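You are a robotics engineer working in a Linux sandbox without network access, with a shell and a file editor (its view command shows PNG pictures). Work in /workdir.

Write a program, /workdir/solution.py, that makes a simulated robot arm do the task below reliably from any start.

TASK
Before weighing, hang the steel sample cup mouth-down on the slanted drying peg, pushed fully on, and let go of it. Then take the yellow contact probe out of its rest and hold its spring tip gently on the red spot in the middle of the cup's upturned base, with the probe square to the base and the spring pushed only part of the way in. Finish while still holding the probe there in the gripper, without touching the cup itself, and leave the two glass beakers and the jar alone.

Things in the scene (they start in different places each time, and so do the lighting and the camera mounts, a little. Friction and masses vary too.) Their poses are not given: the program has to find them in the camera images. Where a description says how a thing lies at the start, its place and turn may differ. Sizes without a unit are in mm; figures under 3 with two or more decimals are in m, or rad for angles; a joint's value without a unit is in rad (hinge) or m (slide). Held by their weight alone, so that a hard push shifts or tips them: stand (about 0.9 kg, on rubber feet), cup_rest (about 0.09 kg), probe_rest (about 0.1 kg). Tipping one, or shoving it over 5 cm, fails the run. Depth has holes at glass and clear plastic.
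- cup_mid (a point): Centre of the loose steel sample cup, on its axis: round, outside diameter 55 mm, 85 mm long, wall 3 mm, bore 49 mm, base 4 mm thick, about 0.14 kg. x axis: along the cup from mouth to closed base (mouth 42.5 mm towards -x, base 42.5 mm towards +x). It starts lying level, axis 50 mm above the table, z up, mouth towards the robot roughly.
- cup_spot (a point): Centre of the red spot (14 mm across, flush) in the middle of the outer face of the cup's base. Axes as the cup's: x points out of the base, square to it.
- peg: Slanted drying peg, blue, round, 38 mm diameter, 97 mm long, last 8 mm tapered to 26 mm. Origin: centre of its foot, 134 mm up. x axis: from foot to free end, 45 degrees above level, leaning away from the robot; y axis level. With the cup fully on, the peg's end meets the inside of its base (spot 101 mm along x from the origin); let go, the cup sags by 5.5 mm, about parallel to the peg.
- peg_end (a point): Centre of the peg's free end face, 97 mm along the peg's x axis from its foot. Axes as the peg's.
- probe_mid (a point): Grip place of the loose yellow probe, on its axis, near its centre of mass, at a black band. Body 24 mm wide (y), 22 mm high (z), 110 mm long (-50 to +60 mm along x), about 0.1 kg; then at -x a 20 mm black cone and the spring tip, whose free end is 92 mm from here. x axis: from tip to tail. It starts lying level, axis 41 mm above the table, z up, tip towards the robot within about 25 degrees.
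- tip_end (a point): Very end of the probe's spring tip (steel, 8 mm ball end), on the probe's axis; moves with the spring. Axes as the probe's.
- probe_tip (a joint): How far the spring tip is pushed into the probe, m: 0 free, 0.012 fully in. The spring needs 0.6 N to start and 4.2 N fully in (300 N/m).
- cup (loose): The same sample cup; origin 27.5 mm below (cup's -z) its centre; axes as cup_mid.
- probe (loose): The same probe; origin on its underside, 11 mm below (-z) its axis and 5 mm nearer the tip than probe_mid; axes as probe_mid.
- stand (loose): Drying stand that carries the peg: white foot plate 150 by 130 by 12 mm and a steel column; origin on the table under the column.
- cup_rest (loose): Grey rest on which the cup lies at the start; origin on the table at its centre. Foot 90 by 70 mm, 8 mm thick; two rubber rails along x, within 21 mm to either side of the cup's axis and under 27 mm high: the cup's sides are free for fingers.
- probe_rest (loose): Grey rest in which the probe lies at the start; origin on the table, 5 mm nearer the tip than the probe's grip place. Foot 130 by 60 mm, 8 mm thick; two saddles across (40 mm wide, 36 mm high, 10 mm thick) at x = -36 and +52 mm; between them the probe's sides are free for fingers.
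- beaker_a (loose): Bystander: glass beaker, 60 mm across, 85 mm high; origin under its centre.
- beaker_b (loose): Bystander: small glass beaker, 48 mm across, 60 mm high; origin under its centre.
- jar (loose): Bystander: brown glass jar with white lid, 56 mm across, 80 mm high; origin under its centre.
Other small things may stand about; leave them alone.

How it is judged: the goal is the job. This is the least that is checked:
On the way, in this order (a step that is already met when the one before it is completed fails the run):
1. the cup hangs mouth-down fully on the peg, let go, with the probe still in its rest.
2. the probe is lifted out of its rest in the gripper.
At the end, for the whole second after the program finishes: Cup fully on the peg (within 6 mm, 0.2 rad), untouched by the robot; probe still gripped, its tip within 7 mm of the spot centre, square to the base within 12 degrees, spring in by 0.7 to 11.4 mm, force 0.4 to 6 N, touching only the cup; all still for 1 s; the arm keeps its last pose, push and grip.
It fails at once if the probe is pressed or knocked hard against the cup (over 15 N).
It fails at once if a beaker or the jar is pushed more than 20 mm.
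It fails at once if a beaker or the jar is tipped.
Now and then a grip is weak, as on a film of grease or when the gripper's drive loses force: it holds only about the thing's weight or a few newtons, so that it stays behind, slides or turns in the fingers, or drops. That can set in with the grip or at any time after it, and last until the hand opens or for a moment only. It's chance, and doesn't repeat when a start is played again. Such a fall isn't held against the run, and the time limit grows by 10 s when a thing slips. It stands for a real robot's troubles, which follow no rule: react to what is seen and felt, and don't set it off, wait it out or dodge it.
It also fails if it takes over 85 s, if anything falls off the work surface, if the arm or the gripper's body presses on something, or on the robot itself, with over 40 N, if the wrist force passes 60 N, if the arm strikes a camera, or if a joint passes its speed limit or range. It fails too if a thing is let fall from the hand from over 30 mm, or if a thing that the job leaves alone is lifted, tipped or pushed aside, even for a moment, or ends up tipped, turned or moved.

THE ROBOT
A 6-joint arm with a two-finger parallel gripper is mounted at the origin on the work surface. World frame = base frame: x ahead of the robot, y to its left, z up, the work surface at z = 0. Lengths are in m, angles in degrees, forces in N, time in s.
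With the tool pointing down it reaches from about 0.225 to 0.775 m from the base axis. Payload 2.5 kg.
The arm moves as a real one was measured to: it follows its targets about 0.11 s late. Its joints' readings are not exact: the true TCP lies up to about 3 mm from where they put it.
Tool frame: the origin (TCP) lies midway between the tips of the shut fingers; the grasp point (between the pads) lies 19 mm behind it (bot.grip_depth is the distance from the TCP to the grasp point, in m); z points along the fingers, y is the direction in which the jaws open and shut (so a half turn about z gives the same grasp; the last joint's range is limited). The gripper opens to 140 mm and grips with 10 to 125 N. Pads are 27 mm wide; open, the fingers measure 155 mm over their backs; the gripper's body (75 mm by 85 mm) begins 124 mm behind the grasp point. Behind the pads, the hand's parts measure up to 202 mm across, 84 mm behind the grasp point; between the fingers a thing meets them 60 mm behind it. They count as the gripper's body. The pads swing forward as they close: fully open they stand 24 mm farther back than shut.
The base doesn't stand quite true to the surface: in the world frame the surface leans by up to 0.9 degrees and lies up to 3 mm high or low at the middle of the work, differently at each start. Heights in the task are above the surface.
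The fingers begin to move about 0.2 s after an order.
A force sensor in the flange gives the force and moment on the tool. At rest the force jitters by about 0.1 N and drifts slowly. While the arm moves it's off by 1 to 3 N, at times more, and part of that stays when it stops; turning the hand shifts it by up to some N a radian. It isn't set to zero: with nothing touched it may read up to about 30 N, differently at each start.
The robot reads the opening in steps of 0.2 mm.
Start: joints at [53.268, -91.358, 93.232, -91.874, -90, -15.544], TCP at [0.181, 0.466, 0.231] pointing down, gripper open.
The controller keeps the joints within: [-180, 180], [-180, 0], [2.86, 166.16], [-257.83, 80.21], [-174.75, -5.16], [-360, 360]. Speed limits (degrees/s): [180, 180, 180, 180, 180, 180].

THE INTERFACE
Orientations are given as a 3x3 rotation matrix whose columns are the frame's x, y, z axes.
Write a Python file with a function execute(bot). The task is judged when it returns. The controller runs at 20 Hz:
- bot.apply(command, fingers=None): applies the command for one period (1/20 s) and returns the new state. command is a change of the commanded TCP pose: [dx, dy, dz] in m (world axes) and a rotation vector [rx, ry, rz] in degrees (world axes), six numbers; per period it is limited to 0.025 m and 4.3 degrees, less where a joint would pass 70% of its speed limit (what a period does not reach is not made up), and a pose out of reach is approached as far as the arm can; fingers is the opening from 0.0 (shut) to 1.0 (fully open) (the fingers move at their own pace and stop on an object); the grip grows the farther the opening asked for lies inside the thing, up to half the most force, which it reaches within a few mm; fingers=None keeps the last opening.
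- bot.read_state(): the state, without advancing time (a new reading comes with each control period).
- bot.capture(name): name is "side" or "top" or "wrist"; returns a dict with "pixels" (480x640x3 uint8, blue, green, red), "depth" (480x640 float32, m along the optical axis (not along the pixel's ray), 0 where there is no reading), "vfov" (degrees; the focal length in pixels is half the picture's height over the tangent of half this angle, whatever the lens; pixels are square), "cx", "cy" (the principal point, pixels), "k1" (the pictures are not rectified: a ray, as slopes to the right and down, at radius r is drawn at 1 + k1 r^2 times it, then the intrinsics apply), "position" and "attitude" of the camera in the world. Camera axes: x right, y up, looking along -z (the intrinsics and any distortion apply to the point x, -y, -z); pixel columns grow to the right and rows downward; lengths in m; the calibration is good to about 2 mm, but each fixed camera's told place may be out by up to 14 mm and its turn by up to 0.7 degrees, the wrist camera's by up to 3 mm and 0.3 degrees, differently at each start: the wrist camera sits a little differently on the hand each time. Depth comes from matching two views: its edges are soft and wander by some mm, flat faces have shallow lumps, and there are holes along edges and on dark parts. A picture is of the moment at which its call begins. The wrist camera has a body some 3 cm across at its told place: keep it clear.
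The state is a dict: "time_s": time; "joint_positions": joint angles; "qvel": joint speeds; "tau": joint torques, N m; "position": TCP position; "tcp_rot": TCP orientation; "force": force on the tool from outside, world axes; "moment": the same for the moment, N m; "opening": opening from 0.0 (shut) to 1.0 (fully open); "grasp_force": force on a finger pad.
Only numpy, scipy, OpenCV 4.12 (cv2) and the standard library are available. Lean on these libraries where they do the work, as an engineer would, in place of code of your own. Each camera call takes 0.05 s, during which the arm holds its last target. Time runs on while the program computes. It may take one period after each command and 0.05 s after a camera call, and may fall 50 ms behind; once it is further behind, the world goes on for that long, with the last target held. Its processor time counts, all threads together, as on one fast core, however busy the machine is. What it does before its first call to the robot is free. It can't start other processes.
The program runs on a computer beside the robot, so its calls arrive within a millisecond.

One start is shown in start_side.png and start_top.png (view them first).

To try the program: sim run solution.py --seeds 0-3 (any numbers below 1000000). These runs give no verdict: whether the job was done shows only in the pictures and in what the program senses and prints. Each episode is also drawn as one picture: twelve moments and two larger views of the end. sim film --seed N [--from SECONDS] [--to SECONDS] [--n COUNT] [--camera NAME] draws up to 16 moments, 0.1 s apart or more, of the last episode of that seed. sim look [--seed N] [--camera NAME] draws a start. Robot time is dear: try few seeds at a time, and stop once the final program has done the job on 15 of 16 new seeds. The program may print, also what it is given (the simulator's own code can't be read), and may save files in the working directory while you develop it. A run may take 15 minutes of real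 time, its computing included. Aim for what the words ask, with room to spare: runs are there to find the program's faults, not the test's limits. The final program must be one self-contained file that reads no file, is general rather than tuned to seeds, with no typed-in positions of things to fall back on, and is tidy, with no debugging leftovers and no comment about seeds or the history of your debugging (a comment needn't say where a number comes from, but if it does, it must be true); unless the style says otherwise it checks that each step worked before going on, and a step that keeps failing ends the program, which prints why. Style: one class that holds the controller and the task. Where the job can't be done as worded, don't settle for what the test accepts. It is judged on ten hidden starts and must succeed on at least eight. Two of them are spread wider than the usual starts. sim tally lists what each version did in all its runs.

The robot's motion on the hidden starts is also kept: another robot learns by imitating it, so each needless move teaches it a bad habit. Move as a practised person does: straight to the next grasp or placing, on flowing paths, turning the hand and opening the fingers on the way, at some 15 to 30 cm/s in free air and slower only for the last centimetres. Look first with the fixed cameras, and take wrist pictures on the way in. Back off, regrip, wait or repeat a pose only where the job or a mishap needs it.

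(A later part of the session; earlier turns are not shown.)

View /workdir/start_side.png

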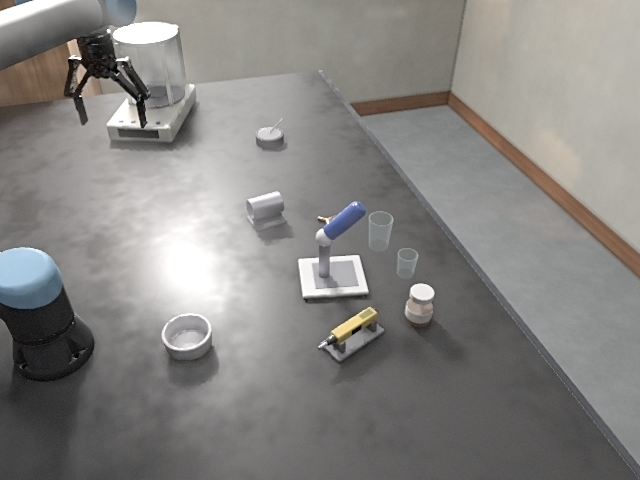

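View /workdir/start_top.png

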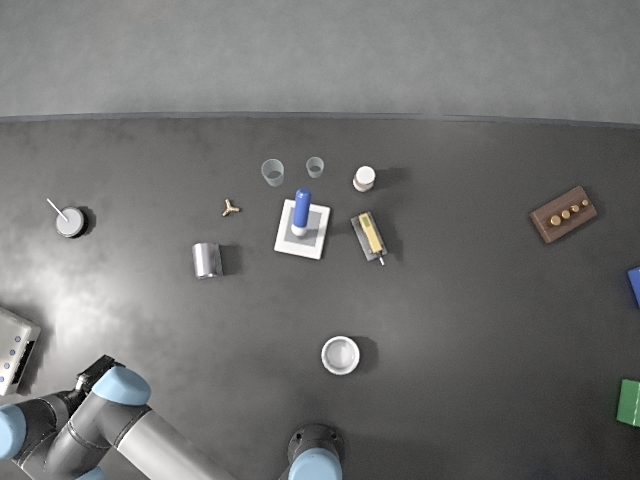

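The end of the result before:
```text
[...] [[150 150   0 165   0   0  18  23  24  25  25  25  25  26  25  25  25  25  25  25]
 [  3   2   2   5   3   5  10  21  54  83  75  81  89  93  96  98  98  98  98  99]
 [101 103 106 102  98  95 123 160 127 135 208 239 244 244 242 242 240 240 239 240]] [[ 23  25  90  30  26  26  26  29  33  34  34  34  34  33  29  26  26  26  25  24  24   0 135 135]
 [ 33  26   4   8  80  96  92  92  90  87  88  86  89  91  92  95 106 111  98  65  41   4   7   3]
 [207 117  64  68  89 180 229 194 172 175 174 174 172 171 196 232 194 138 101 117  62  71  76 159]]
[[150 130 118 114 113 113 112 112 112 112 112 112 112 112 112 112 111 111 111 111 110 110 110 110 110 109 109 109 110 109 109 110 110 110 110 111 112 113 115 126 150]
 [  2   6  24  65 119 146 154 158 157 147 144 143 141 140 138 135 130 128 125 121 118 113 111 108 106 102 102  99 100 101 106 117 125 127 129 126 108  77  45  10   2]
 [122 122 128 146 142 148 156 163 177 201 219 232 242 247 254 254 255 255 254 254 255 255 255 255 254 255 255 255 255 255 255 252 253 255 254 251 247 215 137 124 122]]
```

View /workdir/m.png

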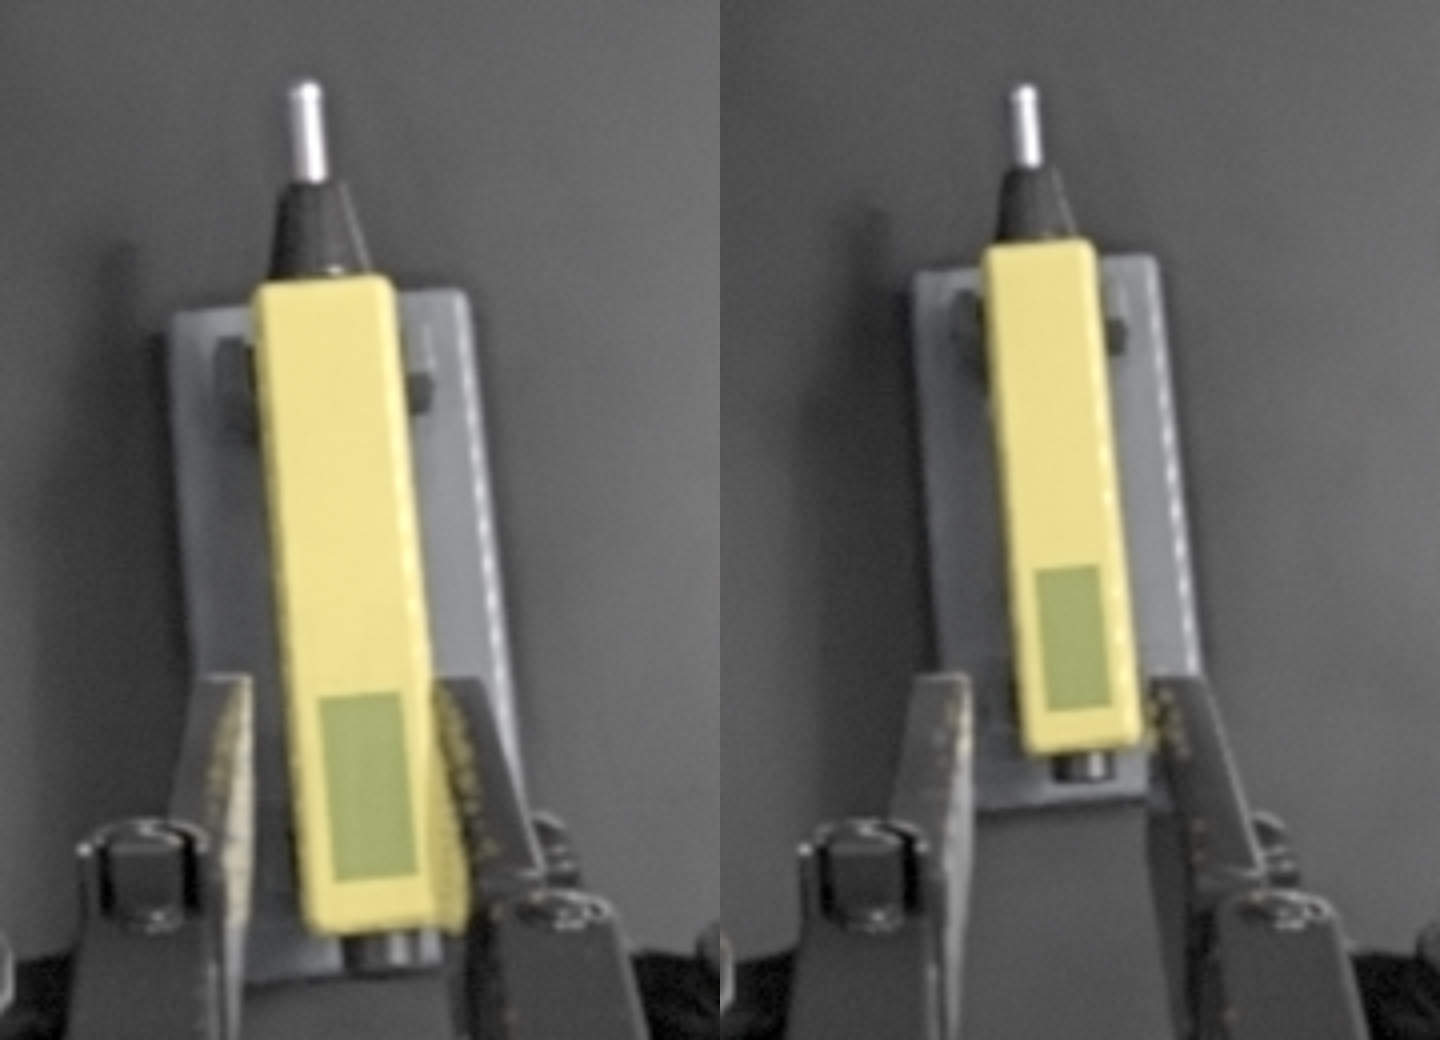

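```bash
cd /workdir; cat > solution.py <<'E'
"""Hang the sample cup on the drying peg, then hold the probe's tip on the cup's red spot.

The fixed cameras give rough places. Wrist pictures, taken on the way in, refine them and show how
the carried thing sits in the fingers. The wrist camera is kept on the side of the cup's mouth and
the probe's tip, so that one picture shows both the carried thing and its target, and the errors of
the camera mount and of the joint readings cancel.

Poses are 4x4 matrices; lengths are in m, angles in rad unless a name says otherwise.
"""
from itertools import product
from types import SimpleNamespace

import cv2
import numpy as np
from numpy.linalg import inv, norm
from scipy.ndimage import gaussian_filter1d
from scipy.optimize import least_squares
from scipy.spatial.transform import Rotation

cv2.setNumThreads(1)

PERIOD = 0.05
UP = np.array([0.0, 0.0, 1.0])

# The things.
CUP_RADIUS, CUP_HALF, CUP_BASE = 0.0275, 0.0425, 0.004
CUP_SAG = 0.0055
PEG_RADIUS, PEG_LENGTH, PEG_TAPER, PEG_END_RADIUS = 0.019, 0.097, 0.008, 0.013
PEG_HEIGHT, PEG_SLANT = 0.134, np.radians(45)
CUP_SEATED = PEG_LENGTH + CUP_BASE - CUP_HALF   # cup centre along the peg when fully on
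PROBE_BOX = np.array([[-0.050, -0.012, -0.011], [0.060, 0.012, 0.011]])
PROBE_TIP = 0.092

# The hand and the arm.
STROKE = 0.140
FINGER_ROOM = 0.030         # how much wider than the thing the fingers open
SQUEEZE = 0.012             # how far inside the thing the fingers are asked to go
FIRM_GRIP = 15.0            # N on a pad
SHOULDER_HEIGHT, SHOULDER_OFFSET, WRIST_OFFSET, WRIST_TO_TCP = 0.1625, 0.1333, 0.0997, 0.344
EASY_REACH = 0.78           # shoulder to wrist, with the elbow still well bent

# The motion.
CRUISE, ACCELERATION = 0.28, 0.6
TURN_RADIUS = 0.22          # path length that one radian of turn counts for
MARGIN = 0.015              # room kept from the stand
SPRING_DEPTH = 0.0055       # about half of the spring's travel
ATTEMPTS = 4


def frame(position=(0, 0, 0), rotation=np.eye(3)):
    pose = np.eye(4)
    pose[:3, :3], pose[:3, 3] = rotation, position
    return pose


def shift(x=0.0, y=0.0, z=0.0):
    return frame((x, y, z))


def heading(yaw, pitch=0.0):
    """Axes with x at this bearing and this far above level, and y level."""
    return Rotation.from_euler("ZY", [yaw, -pitch]).as_matrix()


def yaw_of(pose):
    """Bearing of a frame whose y axis is about level."""
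    return np.arctan2(-pose[0, 1], pose[1, 1])


def to_local(pose, points):
    return (points - pose[:3, 3]) @ pose[:3, :3]


def to_world(pose, points):
    return points @ pose[:3, :3].T + pose[:3, 3]


def turn_between(a, b):
    """Rotation vector, in world axes, that takes pose a to pose b."""
    return Rotation.from_matrix(b[:3, :3] @ a[:3, :3].T).as_rotvec()


def gap(a, b):
    """Distance and angle between two poses."""
    return norm(b[:3, 3] - a[:3, 3]), norm(turn_between(a, b))


def blend(a, b, share):
    turn = Rotation.from_rotvec(share * turn_between(a, b)).as_matrix()
    return frame(a[:3, 3] + share * (b[:3, 3] - a[:3, 3]), turn @ a[:3, :3])


def ease(share):
    share = np.clip(share, 0.0, 1.0)
    return share * share * (3 - 2 * share)


def thin(points, count):
    return points[::max(1, len(points) // count)]


def grown(mask, pixels):
    return cv2.dilate(mask.astype(np.uint8), np.ones((2 * pixels + 1,) * 2, np.uint8)) > 0


def shrunk(mask, pixels):
    return ~grown(~mask, pixels)


def blobs(mask, least):
    """Connected parts of a mask with at least so many pixels, largest first."""
    _, labels, stats, _ = cv2.connectedComponentsWithStats(mask.astype(np.uint8))
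    areas = stats[1:, cv2.CC_STAT_AREA]
    return (labels == i + 1 for i in np.argsort(-areas) if areas[i] >= least)


def footprint(points):
    """Centre, bearing (away from the robot), length and width of points seen from above."""
    centre, size, angle = cv2.minAreaRect(points[:, :2].astype(np.float32))
    yaw = np.radians(angle) + (np.pi / 2 if size[1] > size[0] else 0.0)
    if np.dot(centre, (np.cos(yaw), np.sin(yaw))) < 0:
        yaw -= np.pi
    return np.array(centre), yaw, max(size), min(size)


def ring(x, radius):
    angle = np.linspace(0, 2 * np.pi, 24, endpoint=False)
    return np.c_[np.full(24, x), radius * np.cos(angle), radius * np.sin(angle)]


def corners(low, high):
    return np.array(list(product(*zip(low, high))))


def off_cylinder(radius):
    """Distance of points from a cylinder about the x axis."""
    return lambda points: np.hypot(points[:, 1], points[:, 2]) - radius


def off_probe(points):
    """Distance of points from the long faces of the probe's body."""
    return (np.abs(points[:, 1:]) - PROBE_BOX[1, 1:]).max(axis=1)


class CupAndProbe:
    """The controller and the task."""

    def __init__(self, bot):
        self.bot = bot
        self.state = bot.read_state()
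        self.command = self.tcp()
        self.fingers = None
        self.rays = {}
        self.table = None
        self.peg = None
        self.peg_radius = PEG_RADIUS    # with what hangs on it
        self.track = None
        self.carried = None
        # grip: where along its axis the thing is taken; tilt: how far the fingers lean towards the
        # mouth or tip; bulk: balls (x, radius) that enclose it.
        self.cup = SimpleNamespace(
            name="cup", width=2 * CUP_RADIUS, grip=0.006, tilt=np.radians(15),
            bulk=[(-0.028, 0.032), (0.0, 0.032), (0.028, 0.032)],
            spot_in=self.spot_cup, measure=self.measure_cup, pose=None, in_hand=None)
        self.probe = SimpleNamespace(
            name="probe", width=2 * PROBE_BOX[1, 1], grip=0.0, tilt=np.radians(22),
            bulk=[(-0.087, 0.006), (-0.065, 0.012), (-0.04, 0.017), (0.0, 0.017), (0.055, 0.017)],
            spot_in=self.spot_probe, measure=self.measure_probe, pose=None, in_hand=None)

    # ------------------------------------------------------------------ the task

    def run(self):
        self.survey()
        self.persist(self.cup, self.hang_cup, "hang the cup on the peg")
        self.persist(self.probe, self.press_probe, "hold the probe on the spot")
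        self.say("done: the cup is on the peg and the probe is held on its spot")

    def say(self, text):
        print(f"{self.state['time_s']:5.1f} s  {text}")

    def persist(self, thing, step, purpose):
        """Pick a thing up and do a step with it, finding and picking it again after a mishap."""
        for attempt in range(ATTEMPTS):
            if attempt and self.carried is None:
                self.find_again(thing)
            if (self.carried is thing or self.pick(thing)) and step():
                return
        raise RuntimeError(f"could not {purpose} in {ATTEMPTS} attempts")

    def survey(self):
        for camera in ("top", "side"):
            view = self.look(camera)
            self.level(view)
            if self.peg is None:
                self.peg = self.spot_peg(view)
            for thing in (self.cup, self.probe):
                if thing.pose is None:
                    thing.pose = thing.spot_in(view)
            poses = {"peg": self.peg, "cup": self.cup.pose, "probe": self.probe.pose}
            missing = [name for name, pose in poses.items() if pose is None]
            if not missing:
                return
        raise RuntimeError("the fixed cameras do not show the " + " or the ".join(missing))

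    def pick(self, thing):
        """Swing over to a thing, refining its pose on the way in, and grip it."""
        grip = self.grip_on(thing)
        goal = thing.pose @ grip
        self.fingers = (thing.width + FINGER_ROOM) / STROKE
        self.plan(goal, thing.pose, way_in=-goal[:3, 2], straight=0.06,
                  slow=[(0.04, 0.14), (0.012, 0.06)])
        if not self.watch_departure():
            return False
        seen = False
        for remaining in (0.18, 0.10):
            self.advance(remaining)
            pose = thing.measure(self.look("wrist"), thing.pose, "lying")
            seen = pose is not None
            if seen:
                thing.pose = pose
                self.aim(anchor=pose)
        if not seen:
            self.halt()
            self.say(f"the {thing.name} is not where it was expected")
            return False
        if self.advance(0.0, force_limit=12.0) == "force":
            self.say(f"the fingers met something on the way to the {thing.name}")
            self.back_off(-goal[:3, 2], 0.08)
            return False
        return self.close_on(thing)

    def close_on(self, thing):
        self.fingers = (thing.width - SQUEEZE) / STROKE
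        for _ in range(24):
            self.hold(1)
            if self.state["grasp_force"] > 2 * FIRM_GRIP and self.grips(thing):
                break
        self.hold(1)
        if self.grips(thing) and self.state["grasp_force"] > FIRM_GRIP:
            self.carried = thing
            thing.in_hand = inv(self.tcp()) @ thing.pose
            return True
        self.say(f"no firm grip on the {thing.name}")
        self.release(thing)
        return False

    def hang_cup(self):
        """Carry the cup to the peg, slide it on until its base is felt, and let go."""
        cup, overrun, stroke = self.cup, 0.005, 2 * CUP_HALF - CUP_BASE
        axis = self.peg[:3, 0]
        goal = self.peg @ shift(CUP_SEATED - overrun, 0, -0.001) @ inv(cup.in_hand)
        entry = overrun + stroke
        self.plan(goal, self.peg, way_in=axis, straight=entry + 0.02,
                  slow=[(entry + 0.01, 0.08), (overrun + 0.012, 0.04), (overrun + 0.006, 0.015)])
        if not self.carry(cup, self.measure_peg, looks=(entry + 0.11, entry + 0.03)):
            return False
        outcome = self.advance(overrun + 0.007, force_limit=8.0)
        if outcome == "there":
            outcome = self.advance(0.0, force_limit=3.0, along=axis)
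        self.peg = self.track.anchor
        short = to_local(self.peg, (self.tcp() @ cup.in_hand)[:3, 3])[0] - CUP_SEATED
        if outcome == "force" and short > 0.008:
            self.say(f"the cup caught {short * 1000:.0f} mm before its seat")
            self.back_off(axis, stroke - short + 0.04)
            return False
        self.release(cup)
        cup.pose = self.peg @ shift(CUP_SEATED, 0, -CUP_SAG)
        return self.cup_hangs()

    def cup_hangs(self):
        pose = self.measure_cup(self.look("wrist"), self.cup.pose, "hanging")
        if pose is None:
            self.say("the cup is not on the peg")
            return False
        self.cup.pose = pose
        short = to_local(self.peg, pose[:3, 3])[0] - CUP_SEATED
        self.say(f"the cup hangs {short * 1000:.1f} mm from its seat")
        self.peg_radius = CUP_RADIUS + CUP_SAG
        return short < 0.004

    def watch_departure(self):
        return True

    def press_probe(self):
        """Carry the probe to the spot and push its spring half-way in."""
        probe = self.probe
        spot = self.peg @ shift(CUP_SEATED + CUP_HALF, 0, -CUP_SAG)
        axis = spot[:3, 0]
        goal = spot @ shift(PROBE_TIP - SPRING_DEPTH) @ inv(probe.in_hand)
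        self.plan(goal, spot, way_in=axis, straight=0.035,
                  slow=[(0.03, 0.06), (SPRING_DEPTH + 0.004, 0.02)])
        if not self.carry(probe, self.measure_spot, looks=(0.09, 0.03)):
            return False
        self.advance(SPRING_DEPTH + 0.004, force_limit=7.0)
        free = self.mean_force()
        outcome = self.advance(0.0, force_limit=7.0)
        self.hold(8)
        view = self.look("wrist")
        pose = self.measure_probe(view, view.tcp @ probe.in_hand, "held")
        spot = self.measure_spot(view, self.track.anchor)
        tip = to_local(spot, to_world(pose, np.array([-PROBE_TIP, 0, 0])))
        self.say(f"{outcome} tip {tip * 1000} force {(self.mean_force() - free) @ axis}")
        return True

    def carry(self, thing, measure_target, looks):
        """Follow the planned path up to the last look, steering by what the wrist camera shows."""
        seen = False
        for remaining in (self.remaining() - 0.04, *looks):
            outcome = self.advance(remaining)
            view = self.look("wrist")
            pose = thing.measure(view, view.tcp @ thing.in_hand, "held")
            if outcome == "lost" or pose is None:
                self.say(f"the {thing.name} has slipped out of the fingers")
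                self.halt()
                self.release(thing)
                return False
            thing.in_hand = inv(view.tcp) @ pose
            self.aim(held=thing.in_hand)
            if remaining in looks:
                self.step()
                target = measure_target(view, self.track.anchor)
                seen = target is not None
                if seen:
                    self.aim(anchor=target)
        return seen

    def find_again(self, thing):
        raise RuntimeError("find")

    # ------------------------------------------------------------------ the hand

    def grip_on(self, thing):
        """Pose of the TCP in the thing's frame, leaning no more than the arm's reach allows."""
        for tilt in np.linspace(thing.tilt, 0.0, 8):
            rotation = heading(0.0, -tilt) @ np.diag([-1.0, 1.0, -1.0])
            grip = frame((thing.grip, 0, 0), rotation) @ shift(z=self.bot.grip_depth)
            if self.reach(thing.pose @ grip @ shift(z=-0.12)) < EASY_REACH:
                break
        return grip

    @staticmethod
    def reach(pose):
        """Distance from the shoulder to the arm's first wrist joint with the TCP at this pose."""
        wrist = pose[:3, 3] - WRIST_TO_TCP * pose[:3, 2]
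        radius = norm(wrist[:2])
        lean = np.arctan2(pose[:2, 2] @ wrist[:2] / radius, -pose[2, 2])
        out = np.sqrt(max(radius ** 2 - SHOULDER_OFFSET ** 2, 0.0)) - WRIST_OFFSET * np.cos(lean)
        return np.hypot(out, wrist[2] - SHOULDER_HEIGHT - WRIST_OFFSET * np.sin(lean))

    def grips(self, thing):
        return abs(self.state["opening"] * STROKE - thing.width) < 0.006

    def release(self, thing):
        self.carried = None
        self.fingers = (thing.width + FINGER_ROOM) / STROKE
        for _ in range(20):
            self.hold(1)
            if self.state["opening"] * STROKE > thing.width + 0.6 * FINGER_ROOM:
                return
        raise RuntimeError("the fingers do not open")

    # ------------------------------------------------------------------ the arm

    def tcp(self):
        return frame(self.state["position"], self.state["tcp_rot"])

    def send(self, pose):
        """Command one period towards a pose, within the controller's step limits."""
        distance, angle = gap(self.command, pose)
        pose = blend(self.command, pose, 1 / max(1.0, distance / 0.02, angle / np.radians(4.0)))
        change = np.r_[pose[:3, 3] - self.command[:3, 3],
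                       np.degrees(turn_between(self.command, pose))]
        self.state = self.bot.apply(change, self.fingers)
        self.command = pose
        self.forces = [*getattr(self, "forces", [])[-5:], self.state["force"]]

    def hold(self, periods):
        for _ in range(periods):
            self.send(self.command)

    def mean_force(self):
        return np.mean(self.forces, axis=0)

    def clearance(self, positions, rotations):
        """Room between the stand and the hand, with what it carries, at each of these TCP poses."""
        half = self.fingers * STROKE / 2
        balls = [(0, 0, -0.165, 0.055), (0.082, 0, -0.224, 0.025)]
        for side in (-1, 1):
            balls += [(0, side * (half + 0.005), z, 0.016) for z in (-0.01, -0.035, -0.06)]
            balls += [(0, side * (0.04 + 0.55 * half), z, 0.026) for z in (-0.085, -0.115)]
        if self.carried:
            balls += [(*to_world(self.carried.in_hand, np.array([x, 0, 0])), radius)
                      for x, radius in self.carried.bulk]
        balls = np.array(balls)
        centres = positions[:, None] + np.einsum("nij,bj->nbi", rotations, balls[:, :3])
        foot, room = self.peg[:3, 3], []
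        for span, radius in ((PEG_LENGTH * self.peg[:3, 0], self.peg_radius),
                             (-PEG_HEIGHT * UP, PEG_RADIUS)):
            share = np.clip((centres - foot) @ span / (span @ span), 0, 1)
            room.append(norm(centres - foot - share[..., None] * span, axis=2) - radius)
        return (np.minimum(*room) - balls[:, 3]).min(axis=1)

    def turning(self, start, goal):
        """Orientations by share of the way, turning so that the last joint stays in its range."""
        spin = (yaw_of(goal) - yaw_of(start) + np.pi) % (2 * np.pi) - np.pi
        swing = np.arctan2(goal[1, 3], goal[0, 3]) - np.arctan2(start[1, 3], start[0, 3])
        last_joint = self.state["joint_positions"][5] + np.degrees(swing - spin)
        if abs(last_joint) > 325:
            spin += 2 * np.pi * np.sign(last_joint)
        tip = turn_between(start, frame(rotation=heading(-spin)) @ goal)
        return lambda share: (Rotation.from_rotvec(np.outer(share, spin * UP))
                              * Rotation.from_rotvec(np.outer(share, tip))).as_matrix() @ start[:3, :3]

    def plan(self, goal, anchor, way_in, straight, slow):
        """Lay one flowing path: clear of the last place, in an arc past the stand, straight in.

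        The path is tied to `anchor`, so it follows when `aim` is given a better pose for that.
        `slow` lists (distance from the goal, speed from there on).
        """
        start = self.command
        here, entry = start[:3, 3], goal[:3, 3] + straight * way_in
        span = norm(entry - here)
        if self.carried:
            way_out, clear = UP, 0.02 * (here[2] < 0.1)
        elif self.clearance(here[None], start[None, :3, :3])[0] < MARGIN or here[2] < 0.1:
            way_out, clear = -start[:3, 2], 0.045
        else:
            way_out, clear = (entry - here) / max(span, 1e-6), 0.0
        leave = here + clear * way_out
        turning = self.turning(start, goal)
        u = np.linspace(0, 1, 60)[:, None]
        weights = np.hstack([(1 - u) ** 3, 3 * u * (1 - u) ** 2, 3 * u ** 2 * (1 - u), u ** 3])
        rotations = turning(ease(u[:, 0] / 0.92))
        best = None
        for rise, flare in sorted(product((0, 0.05, 0.1, 0.16, 0.24), (0, 0.04, 0.09, 0.15)), key=sum):
            arc = weights @ [leave, leave + min(0.08, span / 3) * way_out + rise * UP,
                             entry + (min(0.12 if way_in[2] > 0.8 else 0.05, span / 3) + flare) * way_in,
                             entry]
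            room = self.clearance(arc[::2], rotations[::2])
            spare = room.min() - min(MARGIN, room[0] - 0.001, room[-1] - 0.001)
            if best is None or spare > best[0]:
                best = spare, arc
            if spare >= 0:
                break
        points = np.vstack([here, best[1], goal[:3, 3]])
        self.lay(points, np.r_[0, ease(u[:, 0] / 0.92), 1], turning, anchor, slow)

    def lay(self, points, shares, turning, anchor, slow):
        """Make a smooth track with speed limits of TCP points and their shares of the turn."""
        angle = sum(norm(turn_between(*pair)) for pair in
                    zip(turning(np.linspace(0, 0.75, 4)), turning(np.linspace(0.25, 1, 4))))
        knots = np.c_[points, shares * angle * TURN_RADIUS]
        marks = np.r_[0, np.cumsum(norm(np.diff(knots, axis=0), axis=1) + 1e-9)]
        along = np.linspace(0, marks[-1], int(marks[-1] / 0.002) + 3)
        spacing = along[1]
        nodes = np.column_stack([np.interp(along, marks, column) for column in (*points.T, shares)])
        nodes = gaussian_filter1d(np.pad(nodes, ((12, 12), (0, 0)), "reflect", reflect_type="odd"),
                                  3, axis=0)[12:-12]
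        steps = norm(np.diff(nodes[:, :3], axis=0), axis=1)
        left = np.r_[np.cumsum(steps[::-1])[::-1], 0]
        bend = norm(np.gradient(np.gradient(nodes[:, :3], spacing, axis=0), spacing, axis=0), axis=1)
        limit = np.minimum(CRUISE, np.sqrt(1.5 * ACCELERATION / (bend + 1e-6)))
        for distance, speed in slow:
            limit[left <= distance] = np.minimum(limit[left <= distance], speed)
        limit[-1] = 0.0
        braking = limit ** 2 + 2 * ACCELERATION * along
        limit = np.sqrt(np.minimum.accumulate(braking[::-1])[::-1] - 2 * ACCELERATION * along)
        held = self.carried.in_hand if self.carried else np.eye(4)
        self.track = SimpleNamespace(
            along=along, nodes=nodes, left=left, limit=limit, turning=turning, at=0.0, speed=0.0,
            planned=(anchor, held), old=(anchor, held), anchor=anchor, held=held,
            progress=1.0, rate=1.0)

    def remaining(self):
        return np.interp(self.track.at, self.track.along, self.track.left)

    def steering(self):
        """The anchor and the in-hand pose as they stand, on their way to the latest measurement."""
        track = self.track
        share = ease(track.progress)
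        return blend(track.old[0], track.anchor, share), blend(track.old[1], track.held, share)

    def aim(self, anchor=None, held=None):
        """Ease the rest of the track over to a new pose of its anchor or of the thing in the hand."""
        track = self.track
        track.old = self.steering()
        track.anchor = track.anchor if anchor is None else anchor
        track.held = track.held if held is None else held
        distance, angle = np.add(gap(track.old[0], track.anchor), gap(track.old[1], track.held))
        track.progress, track.rate = 0.0, PERIOD / max(0.25, distance / 0.07, angle / 0.4)

    def step(self, top_speed=CRUISE):
        """Move one period along the track."""
        track = self.track
        fastest = np.abs(self.state["qvel"]).max()
        if fastest > 100:
            top_speed = min(top_speed, track.speed * 100 / fastest)
        ahead = track.at + track.speed * PERIOD / 2
        wanted = min(track.speed + ACCELERATION * PERIOD, np.interp(ahead, track.along, track.limit))
        track.speed = min(max(wanted, 0.008), max(top_speed, track.speed - 2 * ACCELERATION * PERIOD))
        track.at = min(track.at + track.speed * PERIOD, track.along[-1])
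        track.progress = min(1.0, track.progress + track.rate)
        node = np.array([np.interp(track.at, track.along, column) for column in track.nodes.T])
        pose = frame(node[:3], track.turning(node[3:])[0])
        anchor, held = self.steering()
        self.send(anchor @ inv(track.planned[0]) @ pose @ track.planned[1] @ inv(held))

    def advance(self, remaining, force_limit=25.0, along=None):
        """Follow the track until so much of it remains: "there", or "force" or "lost" if cut short."""
        free = self.mean_force() if hasattr(self, "forces") else self.state["force"]
        while self.remaining() > max(remaining, 1e-6) or (remaining <= 0 and self.track.progress < 1):
            self.step()
            force = self.state["force"] - free
            if (norm(force) if along is None else force @ along) > force_limit:
                self.track.speed = 0.0
                self.send(self.tcp())
                return "force"
            if self.carried and not self.grips(self.carried):
                return "lost"
        return "there"

    def halt(self):
        while self.track.speed > 0:
            self.step(top_speed=0.0)
        self.hold(3)

    def back_off(self, direction, distance):
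        start = self.command
        points = np.array([start[:3, 3], start[:3, 3] + distance * direction])
        self.lay(points, np.zeros(2), self.turning(start, start), np.eye(4), [(distance, 0.1)])
        self.advance(0.0)

    # ------------------------------------------------------------------ the cameras

    def look(self, camera):
        """Take a picture and turn it into colours and a cloud of world points."""
        tcp, opening = self.tcp(), self.state["opening"]
        shot = self.bot.capture(camera)
        depth = shot["depth"]
        focal = depth.shape[0] / 2 / np.tan(np.radians(shot["vfov"]) / 2)
        if camera not in self.rays:
            rows, columns = np.indices(depth.shape, np.float32)
            x, y = (columns - np.float32(shot["cx"])), (np.float32(shot["cy"]) - rows)
            slope = np.linspace(0, 1.2, 200)
            stretch = 1 + shot["k1"] * slope ** 2
            scale = 1 / (focal * np.interp(np.hypot(x, y) / focal, slope * stretch, stretch))
            self.rays[camera] = np.dstack([x * scale, y * scale, -np.ones_like(x)]).astype(np.float32)
        pose = frame(shot["position"], shot["attitude"])
        hue, saturation, value = cv2.split(cv2.cvtColor(shot["pixels"], cv2.COLOR_BGR2HSV))
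        view = SimpleNamespace(
            pose=pose, tcp=tcp, depth=depth, rays=self.rays[camera], focal=focal, shot=shot,
            cloud=cv2.transform(self.rays[camera] * depth[..., None], pose[:3]), grey=saturation < 70,
            blue=(hue > 100) & (hue < 130) & (saturation > 65) & (value > 50),
            yellow=(hue > 15) & (hue < 48) & (saturation > 50) & (value > 90),
            red=((hue < 10) | (hue > 168)) & (saturation > 80) & (value > 50))
        hand = np.zeros(depth.shape, np.uint8)
        if camera == "wrist":
            inner = opening * STROKE / 2 - 0.001
            for side in (-1, 1):
                for low, high in (((-0.017, inner, -0.07), (0.017, inner + 0.02, 0.002)),
                                  ((-0.022, min(inner, 0.02), -0.14), (0.022, inner + 0.05, -0.06))):
                    outline = self.project(view, to_world(tcp, corners(low, high) * (1, side, 1)))
                    cv2.fillConvexPoly(hand, cv2.convexHull(outline.astype(np.int32)), 1)
        view.hand = hand > 0
        view.solid = (depth > 0) & ~view.hand
        return view

    @staticmethod
    def project(view, points):
        """Pixel columns and rows of world points."""
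        local = to_local(view.pose, points)
        slope = np.clip(local[:, :2] / -local[:, 2:], -1.2, 1.2)
        slope *= 1 + view.shot["k1"] * (slope ** 2).sum(axis=1, keepdims=True)
        return slope * (view.focal, -view.focal) + (view.shot["cx"], view.shot["cy"])

    def level(self, view):
        """Fit the work surface in a view, and give each pixel its height above it."""
        x, y, z = cv2.split(view.cloud)
        view.solid &= (x > 0.1) & (x < 0.9) & (np.abs(y) < 0.6)
        points = view.cloud[::5, ::5][(view.solid & (np.abs(z) < 0.04))[::5, ::5]].astype(float)
        if len(points) < 100:
            view.solid[:], view.height = False, z
            return
        terms = np.c_[points[:, :2], np.ones(len(points))]
        error = points[:, 2] - np.median(points[:, 2])
        for band in (0.015, 0.006, 0.004):
            near = np.abs(error) < band
            plane = np.linalg.lstsq(terms[near], points[near, 2], rcond=None)[0]
            error = points[:, 2] - terms @ plane
        view.height = z - (plane[0] * x + plane[1] * y + plane[2])

    def spot_peg(self, view):
        """Rough pose of the peg in a levelled view, or None."""
        for blob in blobs(view.solid & view.blue & (view.height > 0.11) & (view.height < 0.24), 80):
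            points = view.cloud[shrunk(blob, 1)]
            if len(points) < 30:
                continue
            centre, yaw, length, width = footprint(points)
            if 0.05 < length < 0.12 and width < 0.055:
                table = np.median((view.cloud[..., 2] - view.height)[blob])
                middle = frame((*centre, table + PEG_HEIGHT + PEG_LENGTH / 2 * np.sin(PEG_SLANT)),
                               heading(yaw, PEG_SLANT))
                return middle @ shift(-PEG_LENGTH / 2)
        return None

    def spot_cup(self, view):
        """Rough pose of the cup lying level in a levelled view, or None."""
        found = []
        for blob in blobs(view.solid & view.grey & (view.height > 0.04) & (view.height < 0.1), 150):
            points, height = view.cloud[blob], view.height[blob]
            top = np.percentile(height, 85)
            centre, yaw, length, width = footprint(points[np.abs(height - top) < 0.012])
            misfit = np.hypot(length - 2 * CUP_HALF, width - 1.7 * CUP_RADIUS)
            if misfit < 0.02 and 0.048 < top < 0.088:
                z = np.percentile(points[:, 2], 85) - CUP_RADIUS
                found.append((misfit, frame((*centre, z), heading(yaw))))
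        return min(found, key=lambda item: item[0])[1] if found else None

    def spot_probe(self, view):
        """Rough pose of the probe lying level in a levelled view, or None."""
        for blob in blobs(view.yellow & ~view.hand, 100):
            solid = blob & view.solid & (view.height < 0.08)
            if solid.sum() < 0.4 * blob.sum():
                continue
            # The display gives no depth, so the rays are cut with the plane of the top face.
            top = np.percentile(view.cloud[solid][:, 2], 70)
            rays = view.rays[blob] @ view.pose[:3, :3].T
            points = view.pose[:3, 3] + rays * (top - view.pose[2, 3]) / rays[:, 2:]
            centre, yaw, length, width = footprint(points)
            if 0.09 < length < 0.135 and 0.015 < width < 0.055:
                middle = frame((*centre, top - PROBE_BOX[1, 2]), heading(yaw))
                return middle @ shift(-PROBE_BOX[:, 0].mean())
        return None

    def fit(self, view, guess, doubt, points, distance, edge=None, vertices=None):
        """Pose that puts a shape's surface on depth points and its outline on edge pixels.

        `doubt` is the spread of the guess along and about its own axes. Returns the pose and the
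        median misfit of the points and of the edge.
        """
        slopes = None if edge is None else thin(view.rays[edge][:, :2], 120).astype(float)
        points = thin(points, 250).astype(float)
        distance_away = -to_local(view.pose, guess[:3, 3])[2]

        def pose_of(change):
            change = change[:6] * doubt
            return guess @ frame(change[:3], cv2.Rodrigues(change[3:])[0])

        def errors(change):
            pose = pose_of(change)
            parts = [distance(to_local(pose, points))]
            if slopes is not None:
                local = to_local(view.pose, to_world(pose, vertices))
                outline = local[:, :2] / -local[:, 2:]
                outline = outline[cv2.convexHull(outline.astype(np.float32), returnPoints=False)[:, 0]]
                sides = np.roll(outline, -1, axis=0) - outline
                normals = sides[:, ::-1] * (1, -1) / norm(sides, axis=1, keepdims=True)
                outside = (slopes @ normals.T - (outline * normals).sum(axis=1)).max(axis=1)
                # The last unknown is how far the colour bleeds past the true edge.
                parts.append(outside * distance_away - 0.0003 * change[6])
            return parts

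        def residuals(change):
            scaled = [part / scale for part, scale in zip(errors(change), (0.002, 0.001))]
            scaled = np.concatenate(scaled)
            return np.r_[scaled / (1 + scaled ** 2) ** 0.25, 2 * change]

        result = least_squares(residuals, np.zeros(7), method="lm", ftol=1e-3, max_nfev=100)
        return pose_of(result.x), max(np.median(np.abs(part)) for part in errors(result.x))

    @staticmethod
    def doubt(situation):
        """How far off a guess may be, along and about the thing's axes."""
        return np.array({"lying": (0.02, 0.02, 0.02, 0.005, 0.02, 0.15),
                         "hanging": (0.01, 0.005, 0.005, 0.005, 0.03, 0.03),
                         "held": (0.015, 0.003, 0.015, 0.005, 0.3, 0.01)}[situation])

    @staticmethod
    def within(view, pose, low, high):
        """Mask of the pixels whose points lie in a box in the frame of a pose."""
        local = cv2.transform(view.cloud, inv(pose)[:3])
        return (cv2.inRange(local, tuple(map(float, low)), tuple(map(float, high))) > 0) & view.solid

    def coloured(self, view, colour, region):
        """The blob of a colour that fills most of a region: its inner points and its free edge."""
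        _, labels = cv2.connectedComponents((colour & ~view.hand).astype(np.uint8))
        votes = np.bincount(labels[region & colour], minlength=1)
        if votes.max() < 300:
            return None
        blob = labels == votes.argmax()
        contours, _ = cv2.findContours(blob.astype(np.uint8), cv2.RETR_EXTERNAL, cv2.CHAIN_APPROX_NONE)
        edge = cv2.drawContours(np.zeros(blob.shape, np.uint8), contours, -1, 1) > 0
        nearer = (view.depth > 0) & (view.depth < np.percentile(view.depth[region & blob], 2) - 0.015)
        hidden = view.hand | nearer
        hidden[[0, -1]] = hidden[:, [0, -1]] = True
        return view.cloud[shrunk(blob, 4) & region], edge & ~grown(hidden, 3)

    def measure_peg(self, view, guess):
        """Pose of the peg from a wrist view, or None."""
        region = self.within(view, guess, (-0.04, -0.06, -0.04), (PEG_LENGTH + 0.04, 0.06, 0.06))
        seen = self.coloured(view, view.blue, region)
        if seen is None or len(seen[0]) < 100:
            return None
        points, edge = seen
        # A white ball hides the foot, so that end of the outline is no edge of the peg.
        ends = self.project(view, to_world(guess, np.array([[0.0, 0, 0], [PEG_LENGTH, 0, 0]])))
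        rows, columns = np.nonzero(edge)
        along = np.c_[columns, rows] @ (ends[1] - ends[0]) / norm(ends[1] - ends[0]) ** 2
        if len(along) < 60:
            return None
        beyond = along < along.max() - 0.7
        edge[rows[beyond], columns[beyond]] = False
        vertices = np.vstack([ring(0, PEG_RADIUS), ring(PEG_LENGTH - PEG_TAPER, PEG_RADIUS),
                              ring(PEG_LENGTH, PEG_END_RADIUS)])
        pose, misfit = self.fit(view, guess, np.array([0.02, 0.02, 0.02, 1e-4, 0.005, 0.15]), points,
                                off_cylinder(PEG_RADIUS), edge, vertices)
        return frame(pose[:3, 3], heading(yaw_of(pose), PEG_SLANT)) if misfit < 0.0015 else None

    def measure_probe(self, view, guess, situation):
        """Pose of the probe's grip place from a wrist view, or None."""
        region = self.within(view, guess, PROBE_BOX[0] - 0.03, PROBE_BOX[1] + 0.03)
        seen = self.coloured(view, view.yellow, region)
        if seen is None or len(seen[0]) < 100 or seen[1].sum() < 60:
            return None
        pose, misfit = self.fit(view, guess, self.doubt(situation), seen[0], off_probe, seen[1],
                                corners(*PROBE_BOX))
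        return pose if misfit < 0.0015 else None

    def measure_cup(self, view, guess, situation):
        """Pose of the cup's centre from the depth of its upper side in a wrist view, or None."""
        pose = guess
        for slack in ((0.03, 0.008) if situation == "lying" else (0.015, 0.006)):
            size = np.array([CUP_HALF, CUP_RADIUS, CUP_RADIUS]) + slack
            region = self.within(view, pose, (-size[0], -size[1], 0.016 - slack), size)
            blob = next(blobs(region & ~(view.blue & (situation != "held")), 800), None)
            if blob is None:
                return None
            points = view.cloud[shrunk(blob, 3)]
            if len(points) < 300:
                return None
            pose, misfit = self.fit(view, pose, self.doubt(situation), points, off_cylinder(CUP_RADIUS))
            local = to_local(pose, view.cloud[blob])
            crest = local[(np.abs(local[:, 1]) < 0.01) & (np.abs(local[:, 2] - CUP_RADIUS) < 0.005), 0]
            if len(crest) < 100:
                return None
            mouth, base = np.percentile(crest, (1, 99))
            pose = pose @ shift((mouth + base) / 2)
        return pose if misfit < 0.0015 and abs(base - mouth - 2 * CUP_HALF) < 0.012 else None

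    def measure_spot(self, view, guess):
        """Pose of the red spot from a wrist view, or None: its ray cut with the cup's base."""
        blob = next(blobs(view.red & self.within(view, guess, (-0.015,) * 3, (0.015,) * 3), 25), None)
        if blob is None:
            return None
        ray = view.pose[:3, :3] @ view.rays[blob].mean(axis=0)
        face = view.cloud[grown(blob, 8) & self.within(view, guess, (-0.015, -0.03, -0.03), (0.015, 0.03, 0.03))]
        normal, eye = guess[:3, 0], view.pose[:3, 3]
        return frame(eye + ray * np.median((face - eye) @ normal) / (ray @ normal), guess[:3, :3])


def execute(bot):
    try:
        CupAndProbe(bot).run()
    except RuntimeError as reason:
        print(f"stopped: {reason}")
E
cat > off.py <<'E'
import pickle,glob,time,numpy as np,solution as S
np.set_printoptions(linewidth=200,suppress=True,precision=1)
class B:
    grip_depth=.0188
    def read_state(s): return s.st
    def capture(s,n): return s.shot
def P(p): return None if p is None else np.r_[p[:3,3]*1000,np.degrees(S.yaw_of(p)),np.degrees(np.arcsin(p[2,0]))]
if __name__=='__main__':
  for i in range(14):
    d=pickle.load(open(f'data/start_{i}.pkl','rb'));b=B();b.st=d['state'];c=S.CupAndProbe(b)
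    for n in('top','side'):
        t=time.time();b.shot=d[n];v=c.look(n);c.level(v);print(i,n,P(c.spot_peg(v)),P(c.spot_cup(v)),P(c.spot_probe(v)),round(time.time()-t,3))
  d=pickle.load(open(glob.glob('data/survey*')[0],'rb'));b.shot=d['top'];v=c.look('top');c.level(v);g=c.spot_peg(v),c.spot_cup(v),c.spot_probe(v)
  for s in d['shots']:
    b.shot=s;c.state=s['state'];t=time.time();v=c.look('wrist');t1=time.time()
    r=c.measure_cup(v,g[1],'lying') if 'cup' in s['tag'] else c.measure_peg(v,g[0]) if 'peg' in s['tag'] else c.measure_probe(v,g[2],'lying')
    print(s['tag'],P(r),round(t1-t,3),round(time.time()-t1,3))
E
OMP_NUM_THREADS=1 python3 off.py
```

```text
0 top [437.1  78.2 126.3  14.   45. ] [ 579.5 -229.6   36.6   21.8    0. ] [498.3 261.6  33.3  14.6   0. ] 0.037
0 side [457.1  40.5 128.6  36.3  45. ] [ 600.3 -259.8   39.2   22.3    0. ] None 0.024
1 top [589.8 -69.5 139.5 -18.1  45. ] [ 531.6 -257.7   52.6    7.3    0. ] [526.5 246.   50.5  -6.6   0. ] 0.026
1 side [574.4 -85.7 131.5 -10.   45. ] [ 524.9 -263.5   42.1    4.5    0. ] [510.3 236.2  40.5  -7.1   0. ] 0.025
2 top [537.   69.  143.3 -14.9  45. ] [ 594.3 -198.6   54.1  -18.3   -0. ] [549.8 280.8  53.6   1.4   0. ] 0.023
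2 side [537.3  58.2 139.3  -3.2  45. ] [ 596.6 -193.2   49.6  -15.7   -0. ] None 0.023
3 top [607.6  -0.8 135.8   2.5  45. ] [ 477.4 -249.8   49.9  -28.3   -0. ] [543.3 280.2  38.5 -11.1   0. ] 0.021
3 side [611.4   0.1 126.4   0.8  45. ] [ 475.5 -244.5   38.9  -30.6   -0. ] [547.2 280.2  25.3 -12.2   0. ] 0.024
4 top [629.5  74.5 130.   -7.6  45. ] [448.9 339.1  48.8 -16.7  -0. ] [ 581.  -199.8   29.8  -19.6    0. ] 0.02
4 side [624.5  68.8 140.2  -4.7  45. ] [442.7 347.   57.   -7.7  -0. ] [ 576.8 -203.9   41.2  -18.6    0. ] 0.025
5 top [542.7 -73.5 129.3 -12.2  45. ] [ 543.9 -301.9   44.5  -12.7   -0. ] [594.7 163.6  34.2 -12.5   0. ] 0.022
5 side [542.6 -89.1 132.3 -15.3  45. ] [ 546.1 -318.1   46.2  -17.    -0. ] [590.4 146.4  38.6 -13.8   0. ] 0.024
6 top [502.3  73.3 136.6  -2.7  45. ] [559.1 258.8  49.7  16.    0. ] [ 494.6 -182.5   43.     3.8    0. ] 0.021
6 side [512.6  79.6 139.   -3.1  45. ] None [ 504.9 -169.6   46.     2.8    0. ] 0.02
7 top [536.5   1.7 135.8  -7.1  45. ] [ 484.  -280.5   46.5  -17.5   -0. ] [583.1 180.5  43.  -30.3   0. ] 0.023
7 side [529.1  10.1 139.3 -23.9  45. ] [ 473.6 -275.9   46.6  -13.    -0. ] None 0.026
8 top [544.2 108.4 140.8   7.4  45. ] [548.8 278.8  55.2  14.8   0. ] [ 471.6 -310.1   49.8  -19.9    0. ] 0.025
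8 side [541.   93.5 132.5   5.2  45. ] None [ 468.9 -322.    41.2  -18.3    0. ] 0.024
9 top [565.1  11.6 128.9   7.5  45. ] [484.9 173.7  42.6  -4.9  -0. ] [ 600.5 -334.8   36.9  -34.9    0. ] 0.022
9 side [537.3   7.8 128.1  11.3  45. ] [460.1 175.4  42.2  -8.9  -0. ] [ 578.3 -333.4   32.6  -34.9    0. ] 0.02
10 top [498.9 -41.9 124.3 -12.4  45. ] [ 457.  -292.6   37.1  -12.4   -0. ] [466.6 194.5  34.7  -1.6   0. ] 0.025
10 side [494.1 -33.1 141.7 -13.1  45. ] [ 451.9 -284.1   52.4  -12.5   -0. ] [458.5 197.3  48.5   1.4   0. ] 0.028
11 top [484.8 -81.3 126.3 -14.2  45. ] [569.6 189.3  38.7 -18.5  -0. ] [ 470.4 -247.6   33.6    8.6    0. ] 0.025
11 side [503.6 -82.7 143.4 -19.9  45. ] [584.8 188.   53.  -31.7  -0. ] [ 487.4 -254.4   48.4    9.2    0. ] 0.021
12 top [494.9 -15.3 126.9 -10.8  45. ] [ 470.6 -182.    42.4  -22.4   -0. ] [607.2 291.1  33.6   6.4   0. ] 0.03
12 side [485.3 -26.6 140.2  -9.3  45. ] [ 455.4 -193.3   53.3  -23.7   -0. ] None 0.025
13 top [588.  -38.3 146.5  -7.4  45. ] [ 586.8 -303.1   58.4  -22.6   -0. ] [538.8 277.   55.4  21.3   0. ] 0.026
13 side [570.8 -65.7 132.2  13.6  45. ] [ 568.6 -321.1   46.5  -17.    -0. ] [514.7 264.9  39.4  22.4   0. ] 0.023
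cuphi [ 529.8 -262.1   53.     7.1    0.1] 0.009 0.012
cup_mov [ 529.4 -261.7   52.8    7.3   -0.2] 0.002 0.011
cup [ 530.1 -261.3   52.5    6.7    0. ] 0.003 0.011
cup2_mov [ 530.1 -261.5   52.7    6.4   -0.1] 0.002 0.011
cup2 [ 529.9 -261.9   53.     6.1    0.1] 0.002 0.011
peg_mov [586.3 -74.4 139.6 -15.9  45. ] 0.002 0.01
peg [586.8 -73.9 140.1 -16.2  45. ] 0.002 0.009
probehi_mov [518.7 246.2  48.1  -5.7   0.1] 0.002 0.01
probehi [519.  246.   47.8  -5.1   0.2] 0.002 0.009
probe_mov [519.6 246.2  47.8  -4.8  -0. ] 0.002 0.01
probe [520.5 247.   47.8  -4.9   0.1] 0.002 0.009
```

```bash
cd /workdir; mkdir -p logs; cat > wrap.txt <<'E'

import pickle, os, traceback, time as _t
class _Spy:
    def __init__(s,bot): s.bot=bot;s.grip_depth=bot.grip_depth;s.log=[];s.shots=[];s.c=None;s.mem={}
    def read_state(s): return s.bot.read_state()
    def capture(s,n):
        st=s.bot.read_state();c=s.bot.capture(n);s.shots.append(dict(c,state=st,name=n));return c
    def apply(s,cmd,f=None):
        f=_fault(s,f)
        st=s.bot.apply(cmd,f);s.log.append(dict(st,cmd=s.c.command[:3,3].copy(),f=f));return st
def _fault(s,f): return f
def _P(p): return None if p is None else np.r_[p[:3,3]*1000,np.degrees(yaw_of(p)),np.degrees(np.arcsin(p[2,0]))].round(1)
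def execute(bot):
    np.set_printoptions(linewidth=200,suppress=True,precision=2)
    spy=_Spy(bot);calls=[]
    for n in ('measure_cup','measure_probe','measure_peg','measure_spot'):
        def mk(n,fn):
            def w(self,view,guess,*a):
                r=fn(self,view,guess,*a);calls.append((n,len(spy.shots)-1,guess,a,r))
                if VERBOSE: print(f"   {self.state['time_s']:.2f} #{len(spy.shots)-1} {n} {a}",_P(r),'' if r is None else _P(inv(guess)@r))
                return r
            return w
        if not hasattr(getattr(CupAndProbe,n),'w'):
            w=mk(n,getattr(CupAndProbe,n));setattr(CupAndProbe,n,w)
    c=CupAndProbe(spy);spy.c=c
    try: c.run()
    except Exception: print(traceback.format_exc())
    spy.capture('wrist');spy.capture('side')
    tag=f"{spy.shots[0]['position'][0]*1e4:.0f}";print('log',tag)
    pickle.dump(dict(log=spy.log,shots=spy.shots,calls=calls),open(f'/workdir/logs/{tag}.pkl','wb'))
VERBOSE=True
E
cat > show.py <<'E'
import pickle,sys,cv2,numpy as np
d=pickle.load(open(f'logs/{sys.argv[1]}.pkl','rb'))
ids=[int(a) for a in sys.argv[2:]] or range(1,len(d['shots']))
im=[]
for i in ids:
    p=d['shots'][i]['pixels'].copy();cv2.putText(p,f"#{i} {d['shots'][i]['state']['time_s']:.2f}",(5,25),0,.9,(0,255,0),2);im.append(p)
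n=4 if len(im)>6 else 3 if len(im)>2 else len(im)
while len(im)%n: im.append(im[0]*0)
m=np.vstack([np.hstack(im[i:i+n]) for i in range(0,len(im),n)])
cv2.imwrite('m.png',cv2.resize(m,None,fx=.75,fy=.75,interpolation=cv2.INTER_AREA) if n==4 else m)
E
cat > trace.py <<'E'
import pickle,sys,numpy as np
np.set_printoptions(linewidth=200,suppress=True,precision=1)
d=pickle.load(open(f'logs/{sys.argv[1]}.pkl','rb'));L=d['log'];a,b,k=float(sys.argv[2]),float(sys.argv[3]),int(sys.argv[4])
for i in range(1,len(L),k):
    s=L[i]
    if a<=s['time_s']<=b: print(f"{s['time_s']:.2f}",s['position']*1000,f"v{np.linalg.norm(s['position']-L[i-1]['position'])/(s['time_s']-L[i-1]['time_s'])*1000:.0f}",s['force'],f"qv{abs(s['qvel']).max():.0f} op{s['opening']*140:.1f} g{s['grasp_force']:.0f} lag{np.linalg.norm(s['cmd']-s['position'])*1000:.1f}")
E
mv trace.py tr.py; cat solution.py wrap.txt > dev.py; sim run dev.py --seeds 0
```

```text
seed 0: ran (17.7 s)
  peaks (forces smoothed over 0.04 s; joint_speed as a share of its limit): {'wrist_N': 7.42, 'joint_speed': 0.45}
  printed:
       3.30 #1 measure_cup ('lying',) None 
       3.65 #2 measure_cup ('lying',) [ 530.2 -261.    51.9    6.7    0. ] [-2.  -2.6 -0.4  1.   0. ]
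       5.30 #3 measure_cup ('held',) [ 531.3 -259.6   73.2    6.6    0.2] [ 0.8  0.5 -0.6 -0.   0. ]
       6.30 #4 measure_cup ('held',) [ 642.4 -173.8  219.2  -10.    29.9] [-0.1  0.  -0.1  0.  -0. ]
       6.40 #4 measure_peg () [586.4 -74.5 139.  -15.7  45. ] [-2.  -5.8  1.2  1.9  0. ]
       6.75 #5 measure_cup ('held',) [ 692.  -123.5  253.2  -14.9   43.1] [-0.1 -0.1  0.  -0.  -0. ]
       6.85 #5 measure_peg () [586.1 -73.9 139.6 -14.9  45. ] [0.1 0.4 0.8 0.6 0. ]
       8.90 #6 measure_cup ('hanging',) [630.  -85.3 178.2 -14.5  44.9] [ 0.9  0.3  0.7  0.5 -0.1]
      8.9 s  the cup hangs 0.9 mm from its seat
       10.60 #7 measure_probe ('lying',) [519.5 246.9  48.2  -5.    0.1] [-7.1  0.1 -2.5  1.6  0.1]
       10.95 #8 measure_probe ('lying',) [520.2 247.3  47.9  -4.6   0. ] [ 0.7  0.4 -0.3  0.4 -0.1]
       12.60 #9 measure_probe ('held',) [520.9 247.2  69.7  -4.5   0.3] [ 0.   1.2 -0.2  0.1  0.2]
       14.40 #10 measure_probe ('held',) [729.4 -60.1 294.1 -13.7  40.2] [ 0.   0.4  0.   0.2 -0.2]
       14.50 #10 measure_spot () [659.4 -93.6 209.4 -14.9  45. ] [ 2.1 -0.1  1.2  0.  -0. ]
       14.90 #11 measure_probe ('held',) [ 742.7 -114.8  295.6  -14.5   44.9] [-0.1 -0.2 -0.   0.6  0. ]
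       15.00 #11 measure_spot () [659.  -93.8 208.7 -14.9  45. ] [-0.7 -0.3 -0.3  0.  -0. ]
       16.25 #12 measure_probe ('held',) [ 718.4 -109.3  270.1  -14.4   45.1] [0.1 0.3 0.  0.7 0.1]
       16.25 #12 measure_spot () [658.5 -94.5 208.9 -14.9  45. ] [-0.1 -0.8  0.3  0.  -0. ]
     16.2 s  there tip [-5.11  0.03 -0.46] force 1.6416247678952884
     16.2 s  done: the cup is on the peg and the probe is held on its spot
    log 3586
seed 0 drawn, picture: /workdir/pics/film_16_0.png
1 run
```

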